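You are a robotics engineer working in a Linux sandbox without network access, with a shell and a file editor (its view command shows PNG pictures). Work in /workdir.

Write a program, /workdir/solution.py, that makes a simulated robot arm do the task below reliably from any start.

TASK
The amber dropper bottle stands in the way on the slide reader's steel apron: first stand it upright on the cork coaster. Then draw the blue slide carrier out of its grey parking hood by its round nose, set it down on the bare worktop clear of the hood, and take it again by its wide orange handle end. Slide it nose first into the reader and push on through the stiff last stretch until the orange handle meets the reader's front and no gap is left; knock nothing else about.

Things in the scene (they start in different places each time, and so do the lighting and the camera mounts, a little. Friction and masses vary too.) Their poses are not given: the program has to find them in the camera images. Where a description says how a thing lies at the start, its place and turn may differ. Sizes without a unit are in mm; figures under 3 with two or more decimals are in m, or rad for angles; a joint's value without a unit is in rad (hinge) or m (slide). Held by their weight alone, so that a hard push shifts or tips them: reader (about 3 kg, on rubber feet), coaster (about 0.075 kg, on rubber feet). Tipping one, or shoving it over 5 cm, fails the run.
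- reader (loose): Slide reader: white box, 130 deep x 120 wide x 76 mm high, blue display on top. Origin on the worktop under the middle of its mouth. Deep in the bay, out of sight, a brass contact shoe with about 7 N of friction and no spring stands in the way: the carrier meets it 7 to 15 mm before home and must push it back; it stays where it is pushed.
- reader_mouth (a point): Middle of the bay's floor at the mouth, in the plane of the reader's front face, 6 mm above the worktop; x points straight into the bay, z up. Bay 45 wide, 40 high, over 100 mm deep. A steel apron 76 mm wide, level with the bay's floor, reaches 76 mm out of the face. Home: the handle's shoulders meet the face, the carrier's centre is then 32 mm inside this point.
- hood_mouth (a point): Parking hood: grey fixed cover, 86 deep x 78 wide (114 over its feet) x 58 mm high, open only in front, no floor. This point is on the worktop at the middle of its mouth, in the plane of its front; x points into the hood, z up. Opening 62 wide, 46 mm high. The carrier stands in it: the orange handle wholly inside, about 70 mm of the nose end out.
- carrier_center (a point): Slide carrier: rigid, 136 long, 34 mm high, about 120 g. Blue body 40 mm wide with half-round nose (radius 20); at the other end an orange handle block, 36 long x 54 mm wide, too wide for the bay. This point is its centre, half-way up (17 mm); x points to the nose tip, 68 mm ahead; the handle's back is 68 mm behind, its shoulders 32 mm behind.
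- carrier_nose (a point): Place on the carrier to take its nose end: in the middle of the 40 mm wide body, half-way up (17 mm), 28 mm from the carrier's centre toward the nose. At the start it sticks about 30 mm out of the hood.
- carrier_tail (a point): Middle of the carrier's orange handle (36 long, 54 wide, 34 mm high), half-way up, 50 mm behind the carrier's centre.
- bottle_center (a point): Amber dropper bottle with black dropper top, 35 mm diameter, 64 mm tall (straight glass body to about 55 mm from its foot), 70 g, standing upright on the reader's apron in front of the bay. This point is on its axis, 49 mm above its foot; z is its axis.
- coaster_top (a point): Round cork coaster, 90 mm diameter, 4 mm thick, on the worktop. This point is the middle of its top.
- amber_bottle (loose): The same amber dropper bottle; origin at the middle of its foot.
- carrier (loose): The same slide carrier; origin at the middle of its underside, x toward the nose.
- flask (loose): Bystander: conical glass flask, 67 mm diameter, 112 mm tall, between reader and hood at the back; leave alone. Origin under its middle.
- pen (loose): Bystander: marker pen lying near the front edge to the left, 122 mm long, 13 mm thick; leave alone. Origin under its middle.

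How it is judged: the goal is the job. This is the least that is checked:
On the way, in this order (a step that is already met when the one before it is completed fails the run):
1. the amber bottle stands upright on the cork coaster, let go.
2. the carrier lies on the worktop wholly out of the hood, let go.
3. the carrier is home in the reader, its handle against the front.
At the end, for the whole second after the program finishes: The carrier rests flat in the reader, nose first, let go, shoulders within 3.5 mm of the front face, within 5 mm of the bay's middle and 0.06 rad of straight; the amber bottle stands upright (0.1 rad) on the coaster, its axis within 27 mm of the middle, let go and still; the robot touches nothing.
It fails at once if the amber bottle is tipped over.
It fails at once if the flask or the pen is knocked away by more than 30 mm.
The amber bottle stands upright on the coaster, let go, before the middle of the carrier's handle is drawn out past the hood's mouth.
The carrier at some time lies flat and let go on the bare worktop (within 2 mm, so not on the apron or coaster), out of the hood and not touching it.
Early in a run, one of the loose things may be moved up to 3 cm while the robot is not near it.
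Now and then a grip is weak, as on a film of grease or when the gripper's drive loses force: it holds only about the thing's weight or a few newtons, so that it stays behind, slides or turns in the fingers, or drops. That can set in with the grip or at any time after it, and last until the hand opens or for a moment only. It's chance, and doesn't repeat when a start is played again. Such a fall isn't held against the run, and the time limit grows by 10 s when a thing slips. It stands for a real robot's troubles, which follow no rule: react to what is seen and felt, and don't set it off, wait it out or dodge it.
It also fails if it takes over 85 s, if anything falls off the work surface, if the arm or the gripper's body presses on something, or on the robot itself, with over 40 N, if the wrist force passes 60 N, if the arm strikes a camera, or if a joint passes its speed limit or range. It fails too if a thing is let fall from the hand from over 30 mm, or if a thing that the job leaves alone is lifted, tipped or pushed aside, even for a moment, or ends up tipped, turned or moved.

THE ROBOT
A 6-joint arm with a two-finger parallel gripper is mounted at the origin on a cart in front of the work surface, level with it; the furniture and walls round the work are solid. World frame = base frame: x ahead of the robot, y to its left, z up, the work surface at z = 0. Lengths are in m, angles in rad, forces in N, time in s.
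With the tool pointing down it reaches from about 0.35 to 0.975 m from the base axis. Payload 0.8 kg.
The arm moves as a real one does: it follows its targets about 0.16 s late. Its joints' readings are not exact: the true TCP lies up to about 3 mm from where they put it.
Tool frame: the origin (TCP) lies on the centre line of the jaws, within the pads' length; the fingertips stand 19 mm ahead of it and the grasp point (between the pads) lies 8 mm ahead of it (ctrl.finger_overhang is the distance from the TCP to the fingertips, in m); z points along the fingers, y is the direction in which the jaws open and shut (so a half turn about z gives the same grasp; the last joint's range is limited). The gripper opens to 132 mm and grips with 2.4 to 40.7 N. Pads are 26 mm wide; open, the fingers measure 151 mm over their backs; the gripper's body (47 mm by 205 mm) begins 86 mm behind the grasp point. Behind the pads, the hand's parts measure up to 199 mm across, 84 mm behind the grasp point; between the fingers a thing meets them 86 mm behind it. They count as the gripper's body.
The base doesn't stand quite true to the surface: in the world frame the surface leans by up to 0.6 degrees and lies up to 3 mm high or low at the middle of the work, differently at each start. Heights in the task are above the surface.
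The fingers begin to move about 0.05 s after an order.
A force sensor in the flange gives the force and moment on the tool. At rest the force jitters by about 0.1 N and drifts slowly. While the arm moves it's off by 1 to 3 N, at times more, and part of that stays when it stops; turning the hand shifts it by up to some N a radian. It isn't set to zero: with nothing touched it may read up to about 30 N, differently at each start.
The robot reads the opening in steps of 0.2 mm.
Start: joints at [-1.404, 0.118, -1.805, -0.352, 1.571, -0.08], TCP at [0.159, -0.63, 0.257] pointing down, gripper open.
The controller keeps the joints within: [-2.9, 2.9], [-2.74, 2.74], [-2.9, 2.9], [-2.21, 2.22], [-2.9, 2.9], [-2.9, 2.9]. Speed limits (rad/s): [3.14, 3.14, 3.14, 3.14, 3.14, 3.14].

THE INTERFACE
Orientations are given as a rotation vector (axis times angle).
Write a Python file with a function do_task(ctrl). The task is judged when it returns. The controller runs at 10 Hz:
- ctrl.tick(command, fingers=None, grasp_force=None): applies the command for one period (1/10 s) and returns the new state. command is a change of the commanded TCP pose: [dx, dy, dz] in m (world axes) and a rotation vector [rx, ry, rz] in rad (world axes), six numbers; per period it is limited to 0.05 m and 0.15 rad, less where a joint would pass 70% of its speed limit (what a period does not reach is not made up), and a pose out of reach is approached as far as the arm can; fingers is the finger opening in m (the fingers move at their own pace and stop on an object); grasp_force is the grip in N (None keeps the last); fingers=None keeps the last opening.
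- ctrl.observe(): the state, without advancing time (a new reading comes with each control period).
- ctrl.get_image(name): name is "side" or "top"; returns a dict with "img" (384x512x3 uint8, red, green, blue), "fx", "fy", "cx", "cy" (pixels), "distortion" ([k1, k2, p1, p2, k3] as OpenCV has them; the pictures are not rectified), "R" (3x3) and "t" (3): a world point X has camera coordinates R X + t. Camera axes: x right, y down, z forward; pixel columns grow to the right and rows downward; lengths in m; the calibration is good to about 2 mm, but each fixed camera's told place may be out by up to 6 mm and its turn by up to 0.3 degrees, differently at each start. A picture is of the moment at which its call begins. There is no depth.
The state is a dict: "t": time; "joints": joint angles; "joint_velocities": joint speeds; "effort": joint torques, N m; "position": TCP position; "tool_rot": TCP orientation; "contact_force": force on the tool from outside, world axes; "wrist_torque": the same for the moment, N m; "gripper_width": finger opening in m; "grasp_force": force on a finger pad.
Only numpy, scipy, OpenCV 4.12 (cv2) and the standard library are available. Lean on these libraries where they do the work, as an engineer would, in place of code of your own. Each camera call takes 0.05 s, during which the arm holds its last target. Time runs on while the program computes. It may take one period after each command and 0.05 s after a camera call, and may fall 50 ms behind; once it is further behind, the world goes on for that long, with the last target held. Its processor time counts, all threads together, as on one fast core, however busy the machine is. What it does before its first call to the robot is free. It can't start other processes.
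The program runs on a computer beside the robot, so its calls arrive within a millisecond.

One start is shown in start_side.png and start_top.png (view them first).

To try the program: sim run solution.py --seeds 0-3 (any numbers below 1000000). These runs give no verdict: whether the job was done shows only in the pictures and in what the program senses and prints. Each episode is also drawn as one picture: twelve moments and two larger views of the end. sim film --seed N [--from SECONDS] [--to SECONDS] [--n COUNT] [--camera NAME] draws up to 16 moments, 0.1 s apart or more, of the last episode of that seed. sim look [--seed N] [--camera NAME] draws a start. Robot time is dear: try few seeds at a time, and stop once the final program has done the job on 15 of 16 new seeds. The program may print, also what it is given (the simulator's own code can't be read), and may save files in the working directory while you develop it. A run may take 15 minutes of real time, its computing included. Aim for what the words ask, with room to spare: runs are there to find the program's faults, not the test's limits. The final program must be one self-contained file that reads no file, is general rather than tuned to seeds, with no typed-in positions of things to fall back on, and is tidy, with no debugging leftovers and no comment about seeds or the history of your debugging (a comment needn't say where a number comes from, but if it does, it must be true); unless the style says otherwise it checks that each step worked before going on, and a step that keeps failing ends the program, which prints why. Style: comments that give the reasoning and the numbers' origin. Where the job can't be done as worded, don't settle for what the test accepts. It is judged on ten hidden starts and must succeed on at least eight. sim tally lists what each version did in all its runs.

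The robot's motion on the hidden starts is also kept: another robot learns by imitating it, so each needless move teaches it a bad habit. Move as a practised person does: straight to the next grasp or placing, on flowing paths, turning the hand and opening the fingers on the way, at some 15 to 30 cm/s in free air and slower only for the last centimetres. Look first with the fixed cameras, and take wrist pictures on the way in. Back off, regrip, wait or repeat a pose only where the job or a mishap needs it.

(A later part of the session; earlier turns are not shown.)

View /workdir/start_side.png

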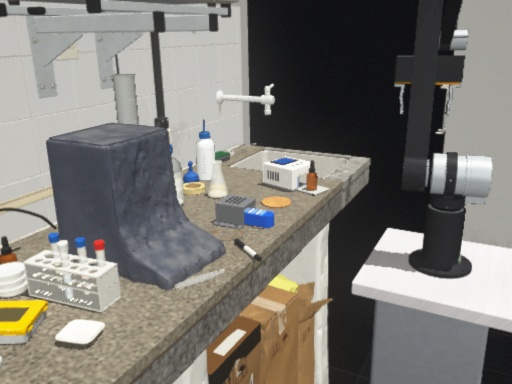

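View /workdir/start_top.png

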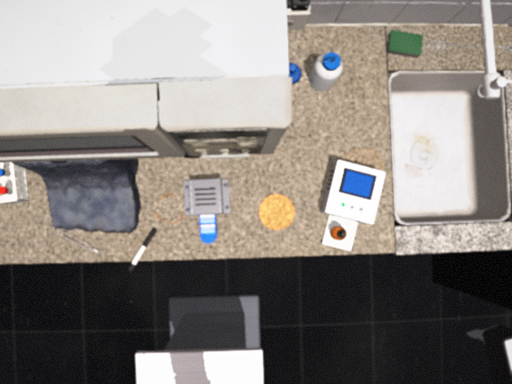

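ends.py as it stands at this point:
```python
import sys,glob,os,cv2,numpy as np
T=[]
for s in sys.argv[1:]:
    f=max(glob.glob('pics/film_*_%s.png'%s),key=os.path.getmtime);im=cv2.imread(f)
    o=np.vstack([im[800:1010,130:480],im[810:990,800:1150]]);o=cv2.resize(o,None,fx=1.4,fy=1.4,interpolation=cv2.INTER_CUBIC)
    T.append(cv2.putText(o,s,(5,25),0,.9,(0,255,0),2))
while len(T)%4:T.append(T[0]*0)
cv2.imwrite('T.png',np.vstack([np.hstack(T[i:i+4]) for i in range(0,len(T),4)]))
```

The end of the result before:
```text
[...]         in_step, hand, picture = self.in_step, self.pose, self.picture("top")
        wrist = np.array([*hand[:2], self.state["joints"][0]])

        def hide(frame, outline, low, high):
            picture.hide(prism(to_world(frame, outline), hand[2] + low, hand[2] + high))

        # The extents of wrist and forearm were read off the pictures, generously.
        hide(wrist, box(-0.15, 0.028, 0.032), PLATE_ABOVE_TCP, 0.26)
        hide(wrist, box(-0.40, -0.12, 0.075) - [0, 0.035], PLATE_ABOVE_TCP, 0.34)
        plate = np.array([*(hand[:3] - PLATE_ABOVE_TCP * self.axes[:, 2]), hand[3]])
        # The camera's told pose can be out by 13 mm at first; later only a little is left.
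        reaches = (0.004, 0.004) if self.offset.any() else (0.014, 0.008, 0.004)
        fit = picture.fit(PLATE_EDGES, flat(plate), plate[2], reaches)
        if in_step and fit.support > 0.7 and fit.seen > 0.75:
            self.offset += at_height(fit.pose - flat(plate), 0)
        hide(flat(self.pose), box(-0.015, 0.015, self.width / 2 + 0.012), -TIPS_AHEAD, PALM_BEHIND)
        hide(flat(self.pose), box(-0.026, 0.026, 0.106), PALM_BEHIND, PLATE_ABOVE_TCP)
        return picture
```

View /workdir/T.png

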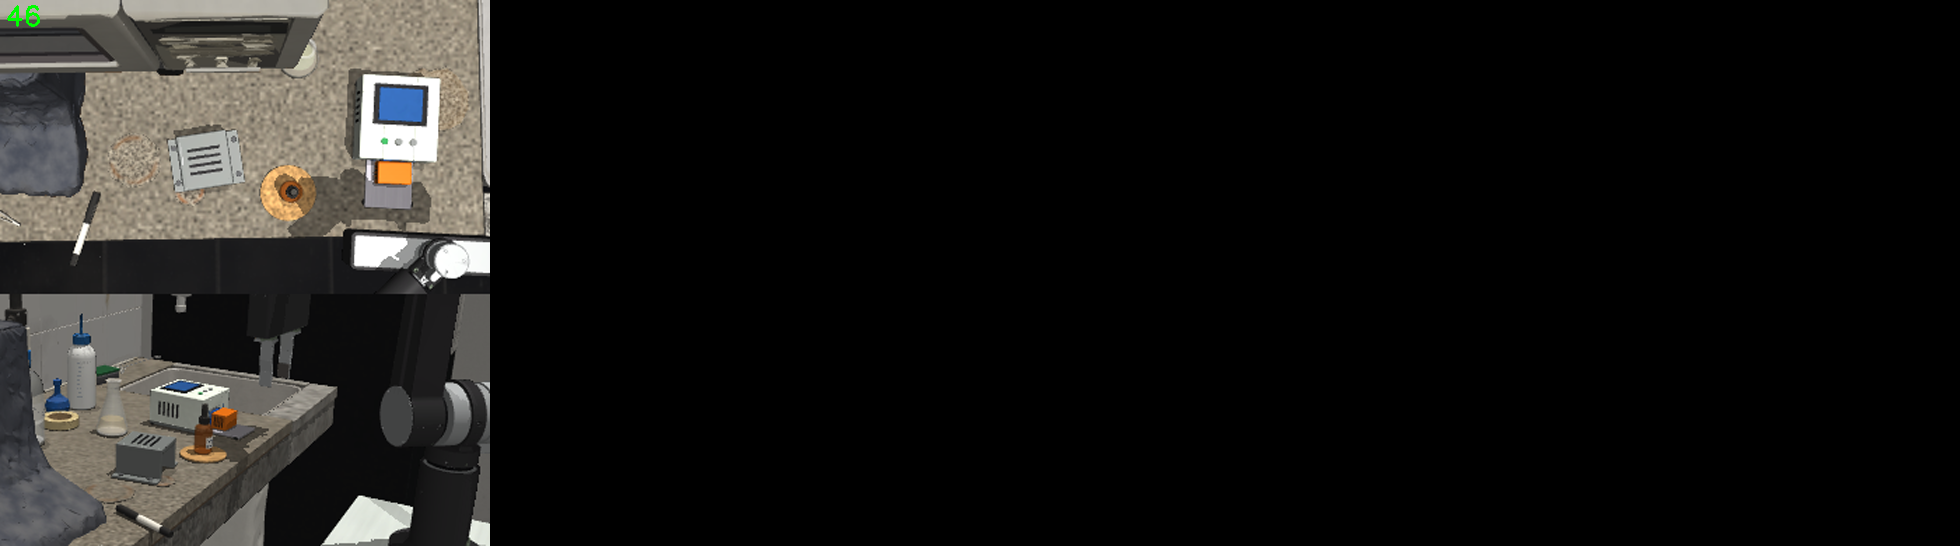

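```bash
cd /workdir && sim run solution.py --seeds 50-53 | grep -v drawn; python3 ends.py 50 51 52 53
```

View /workdir/T.png

```text
seed 50: ran (25.01 s, 0.06 s of it while the program computed)
  peaks (forces smoothed over 0.04 s; joint_speed as a share of its limit): {'wrist_N': 13.97, 'joint_speed': 0.38}
  printed:
    The carrier is home (gap seen: -2.4 mm).
seed 51: ran (23.75 s)
  peaks (forces smoothed over 0.04 s; joint_speed as a share of its limit): {'wrist_N': 15.5, 'joint_speed': 0.35}
  printed:
    The carrier is home (gap seen: 0.1 mm).
seed 52: ran (22.9 s)
  peaks (forces smoothed over 0.04 s; joint_speed as a share of its limit): {'wrist_N': 15.72, 'joint_speed': 0.32}
  printed:
    The carrier is home (gap seen: -0.5 mm).
seed 53: ran (27.45 s, 0.05 s of it while the program computed)
  peaks (forces smoothed over 0.04 s; joint_speed as a share of its limit): {'wrist_N': 14.43, 'joint_speed': 0.37}
  printed:
    Trying to stand the bottle on the coaster: the grip on the bottle gave way.
    Trying to load the carrier into the reader: the grip on the carrier has gone weak.
    The carrier is home (gap seen: 0.1 mm).
4 run
```

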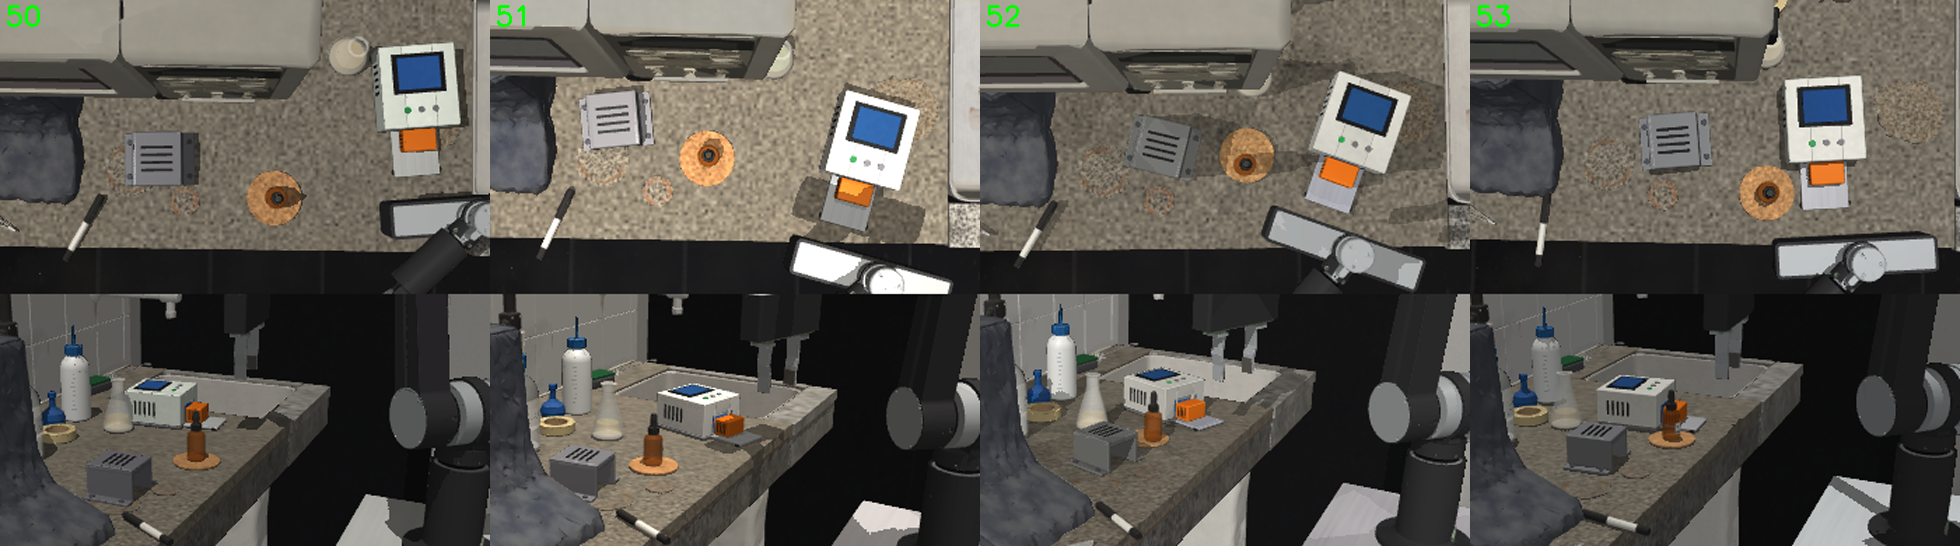

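```bash
cd /workdir && sim run solution.py --seeds 54-57 | grep -v drawn; python3 ends.py 54 55 56 57
```

View /workdir/T.png

```text
seed 54: ran (24.25 s)
  peaks (forces smoothed over 0.04 s; joint_speed as a share of its limit): {'wrist_N': 13.55, 'joint_speed': 0.31}
  printed:
    The carrier is home (gap seen: 1.1 mm).
seed 55: ran (23.7 s)
  peaks (forces smoothed over 0.04 s; joint_speed as a share of its limit): {'wrist_N': 15.51, 'joint_speed': 0.36}
  printed:
    The carrier is home (gap seen: 1.4 mm).
seed 56: ran (24.0 s)
  peaks (forces smoothed over 0.04 s; joint_speed as a share of its limit): {'wrist_N': 16.37, 'joint_speed': 0.34}
  printed:
    The carrier is home (gap seen: 0.6 mm).
seed 57: ran (23.52 s, 0.07 s of it while the program computed)
  peaks (forces smoothed over 0.04 s; joint_speed as a share of its limit): {'wrist_N': 17.07, 'joint_speed': 0.37}
  printed:
    The carrier is home (gap seen: 0.3 mm).
4 run
```

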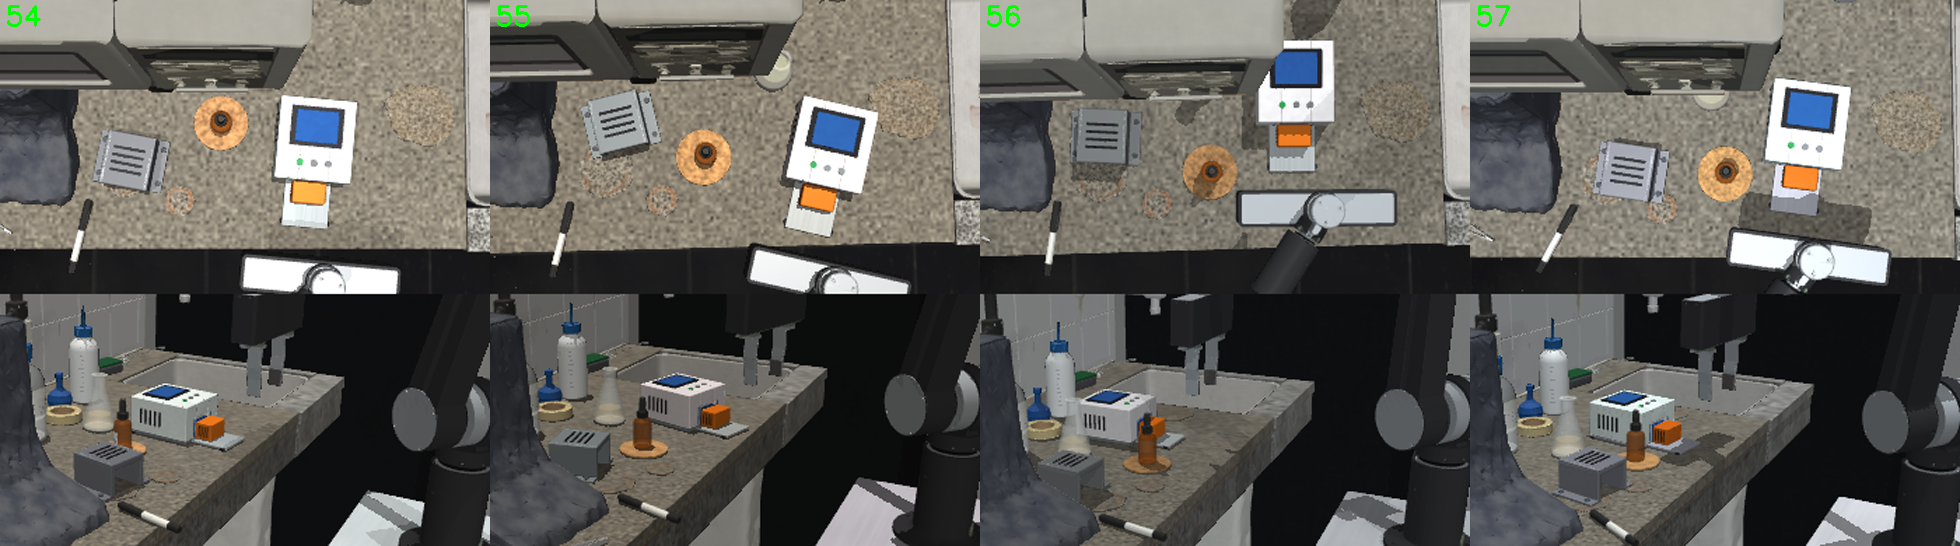

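```bash
cd /workdir && sim run solution.py --seeds 58-61 | grep -v drawn; python3 ends.py 58 59 60 61
```

View /workdir/T.png

```text
seed 58: ran (25.41 s, 0.06 s of it while the program computed)
  peaks (forces smoothed over 0.04 s; joint_speed as a share of its limit): {'wrist_N': 19.49, 'joint_speed': 0.28}
  printed:
    Trying to load the carrier into the reader: the grip on the carrier has gone weak.
    The carrier is home (gap seen: -0.6 mm).
seed 59: ran (26.62 s, 0.12 s of it while the program computed)
  peaks (forces smoothed over 0.04 s; joint_speed as a share of its limit): {'wrist_N': 15.6, 'joint_speed': 0.41}
  printed:
    Trying to load the carrier into the reader: the carrier sags in the fingers.
    The carrier is home (gap seen: 1.4 mm).
seed 60: ran (23.27 s, 0.07 s of it while the program computed)
  peaks (forces smoothed over 0.04 s; joint_speed as a share of its limit): {'wrist_N': 14.75, 'joint_speed': 0.37}
  printed:
    The carrier is home (gap seen: 0.3 mm).
seed 61: ran (23.55 s)
  peaks (forces smoothed over 0.04 s; joint_speed as a share of its limit): {'wrist_N': 14.57, 'joint_speed': 0.31}
  printed:
    The carrier is home (gap seen: -1.1 mm).
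4 run
```

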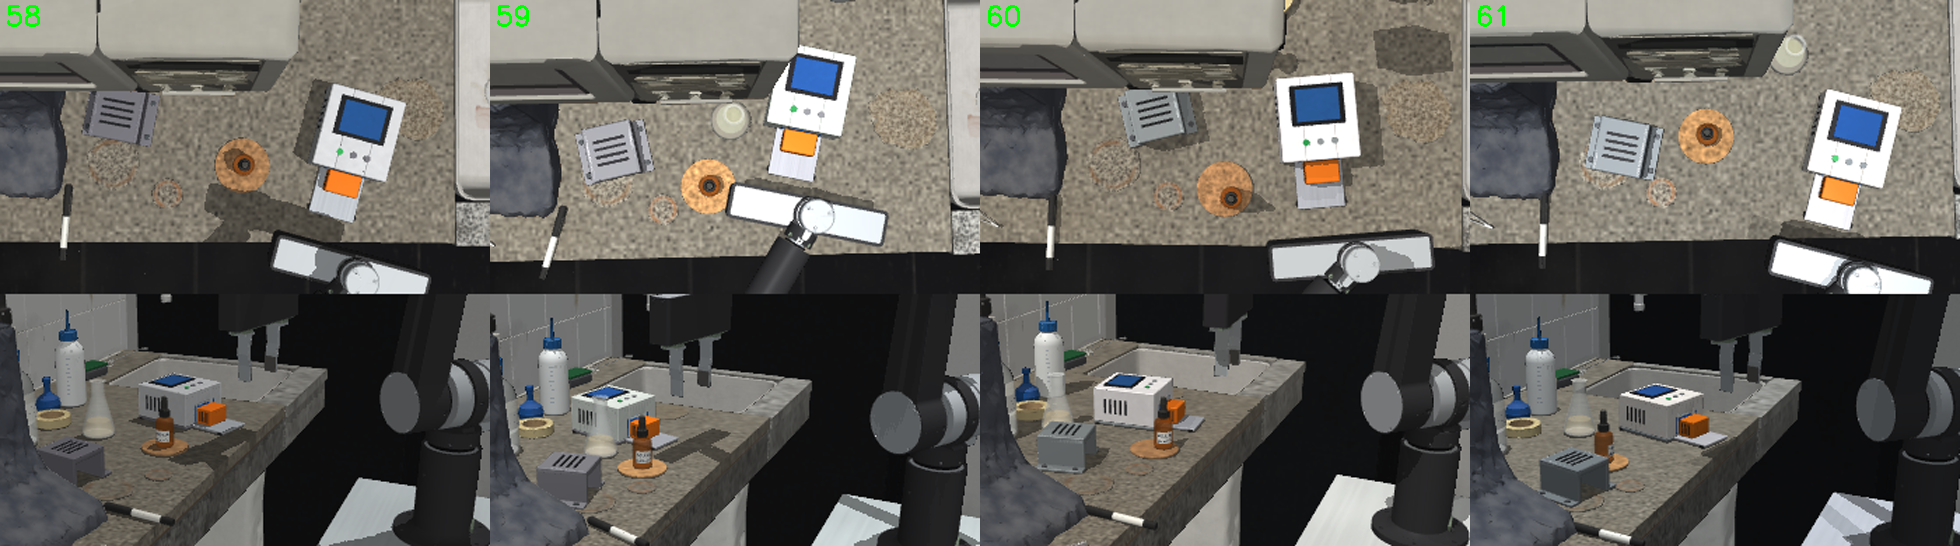

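```bash
cd /workdir && sim film --seed 59 --from 9 --to 20 --n 16 --camera side; sim run solution.py --seeds 62-65 | grep -v drawn; python3 ends.py 62 63 64 65
```

View /workdir/T.png

```text
picture: /workdir/pics/part_5_59.png
seed 62: ran (28.43 s, 0.13 s of it while the program computed)
  peaks (forces smoothed over 0.04 s; joint_speed as a share of its limit): {'wrist_N': 15.43, 'joint_speed': 0.36}
  printed:
    Trying to load the carrier into the reader: the grip on the carrier has gone weak.
    Trying to load the carrier into the reader: the grip on the carrier has gone weak.
    The carrier is home (gap seen: 0.1 mm).
seed 63: ran (23.95 s)
  peaks (forces smoothed over 0.04 s; joint_speed as a share of its limit): {'wrist_N': 16.49, 'joint_speed': 0.37}
  printed:
    The carrier is home (gap seen: 1.6 mm).
seed 64: ran (23.37 s, 0.07 s of it while the program computed)
  peaks (forces smoothed over 0.04 s; joint_speed as a share of its limit): {'wrist_N': 14.33, 'joint_speed': 0.37}
  printed:
    The carrier is home (gap seen: 0.9 mm).
seed 65: ran (23.55 s, 0.05 s of it while the program computed)
  peaks (forces smoothed over 0.04 s; joint_speed as a share of its limit): {'wrist_N': 16.86, 'joint_speed': 0.33}
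  printed:
    The carrier is home (gap seen: 0.9 mm).
4 run
```

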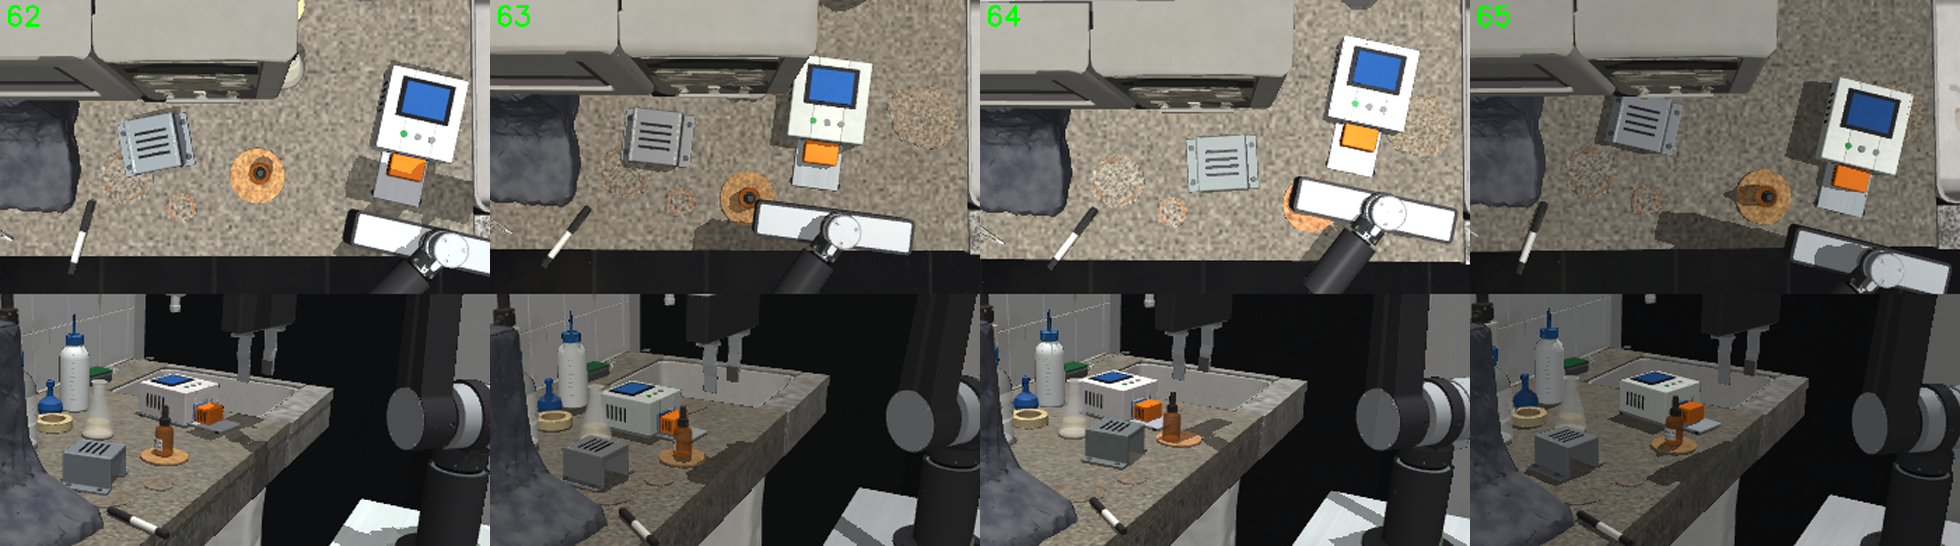

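View /workdir/pics/part_5_59.png

```bash
cd /workdir && cat ends.py; sim film --seed 64 --from 2 --to 23 --n 16 --camera top; ls -t pics | head -5; sim tally | tail -25
```

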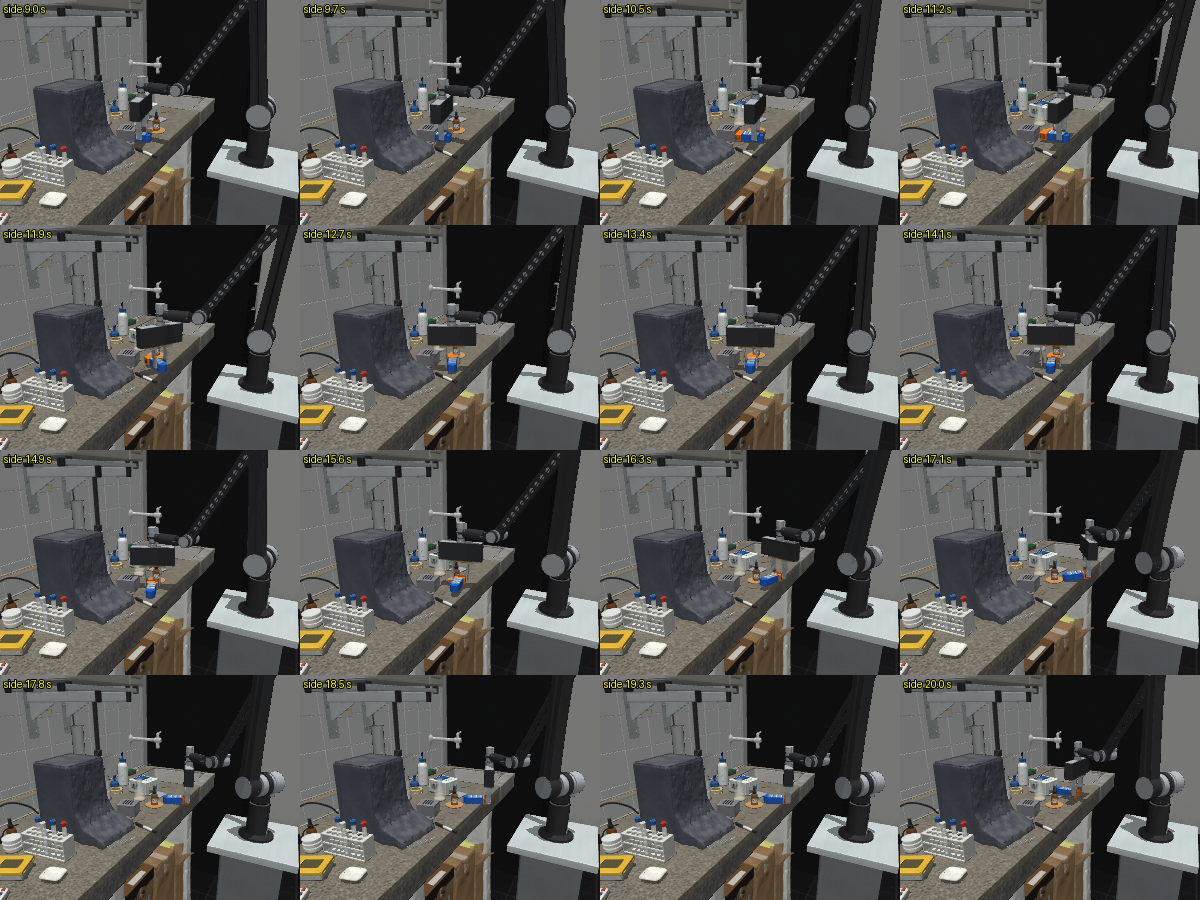

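```text
import sys,glob,os,cv2,numpy as np
T=[]
for s in sys.argv[1:]:
    f=max(glob.glob('pics/film_*_%s.png'%s),key=os.path.getmtime);im=cv2.imread(f)
    o=np.vstack([im[800:1010,130:480],im[810:990,800:1150]]);o=cv2.resize(o,None,fx=1.4,fy=1.4,interpolation=cv2.INTER_CUBIC)
    T.append(cv2.putText(o,s,(5,25),0,.9,(0,255,0),2))
while len(T)%4:T.append(T[0]*0)
cv2.imwrite('T.png',np.vstack([np.hstack(T[i:i+4]) for i in range(0,len(T),4)]))
picture: /workdir/pics/part_6_64.png
part_6_64.png
film_89_65.png
film_89_64.png
film_89_63.png
film_89_62.png
versions 1-16: 40 runs
version 17, dev.py: 3 runs, on seeds 140,151,239; peak wrist force 16 N, highest fall 0 mm, largest shift of a thing to be left alone 0 mm
version 18, solution.py: 4 runs, on seeds 20-23; peak wrist force 16 N, highest fall 2 mm, largest shift of a thing to be left alone 0 mm
version 19, dev.py: 1 runs, on seeds 21; peak wrist force 29 N, highest fall 2 mm, largest shift of a thing to be left alone 0 mm
version 20, dev.py: 2 runs, on seeds 24,239; peak wrist force 17 N, highest fall 0 mm, largest shift of a thing to be left alone 0 mm
version 21, solution.py: 8 runs, on seeds 30-37; peak wrist force 61 N, highest fall 0 mm, largest shift of a thing to be left alone 0 mm
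version 22, dev.py: 1 runs, on seeds 33; peak wrist force 61 N, highest fall 0 mm, largest shift of a thing to be left alone 0 mm
version 23, dev.py: 2 runs, on seeds 33,143; peak wrist force 20 N, highest fall 0 mm, largest shift of a thing to be left alone 0 mm
version 24, solution.py: 8 runs, on seeds 40-47; peak wrist force 15 N, highest fall 0 mm, largest shift of a thing to be left alone 0 mm
version 25, dev.py: 1 runs, on seeds 46; peak wrist force 3 N, highest fall 0 mm, largest shift of a thing to be left alone 0 mm
version 26, solution.py: 1 runs, on seeds 46; peak wrist force 6 N, highest fall 0 mm, largest shift of a thing to be left alone 0 mm
version 27, dev.py: 1 runs, on seeds 46; peak wrist force 6 N, highest fall 0 mm, largest shift of a thing to be left alone 0 mm
version 28, solution.py as it stands: 17 runs, on seeds 46,50-65; peak wrist force 20 N, highest fall 0 mm, largest shift of a thing to be left alone 0 mm
```

View /workdir/pics/part_6_64.png

```bash
cd /workdir && grep -n -i -E "seed|debug|open\(|print\(" solution.py; md5sum solution.py
```

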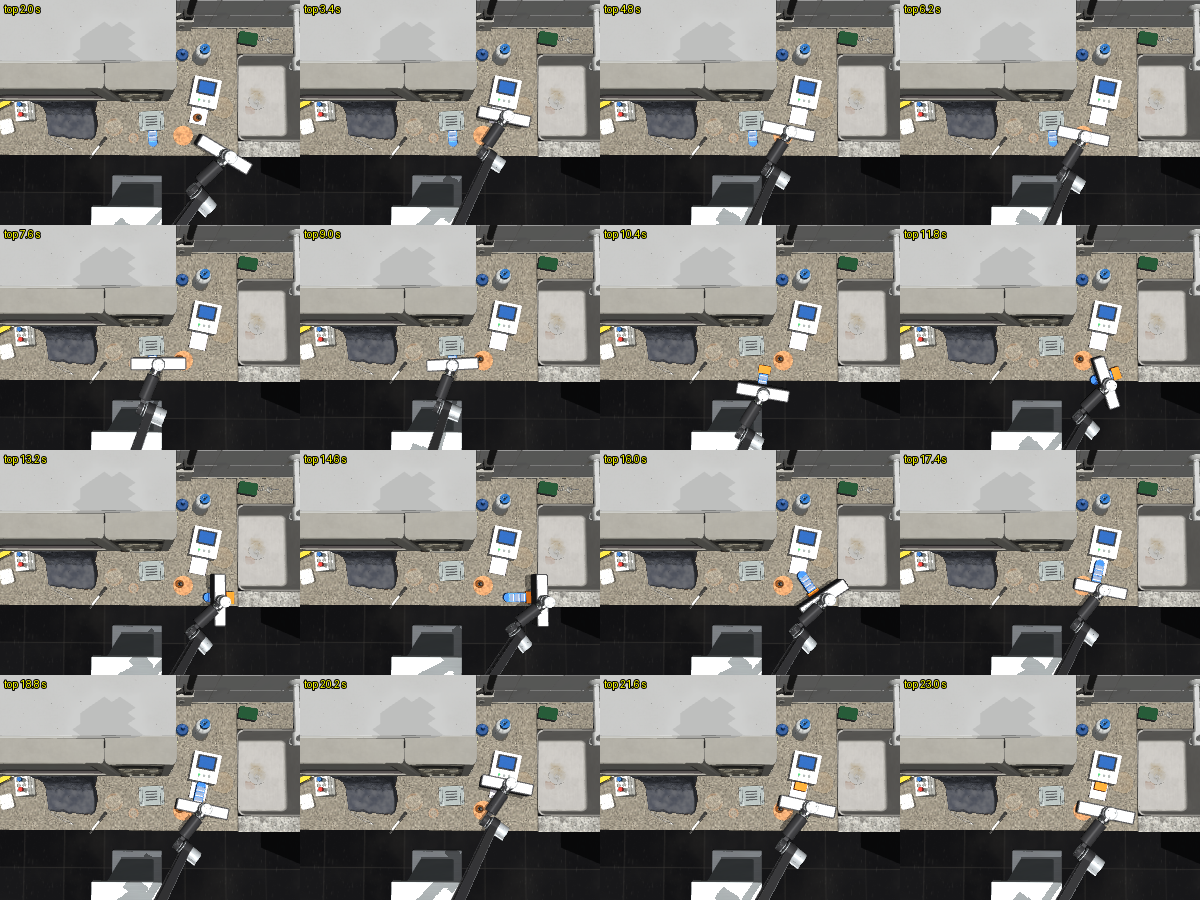

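```text
950:                print(f"Trying to {what}: {mishap}.")
956:                print(f"Putting that right: {mishap}.")
1336:        print(f"The carrier is home (gap seen: {gap * 1000:.1f} mm).")
1372:                print(f"On the way to a safe place: {mishap}.")
1377:                print(f"On laying it down: {mishap}.")
1398:        print(f"Stopping: {reason}.")
67c2c784a12e75fe58bf6719dd342e12  solution.py
```

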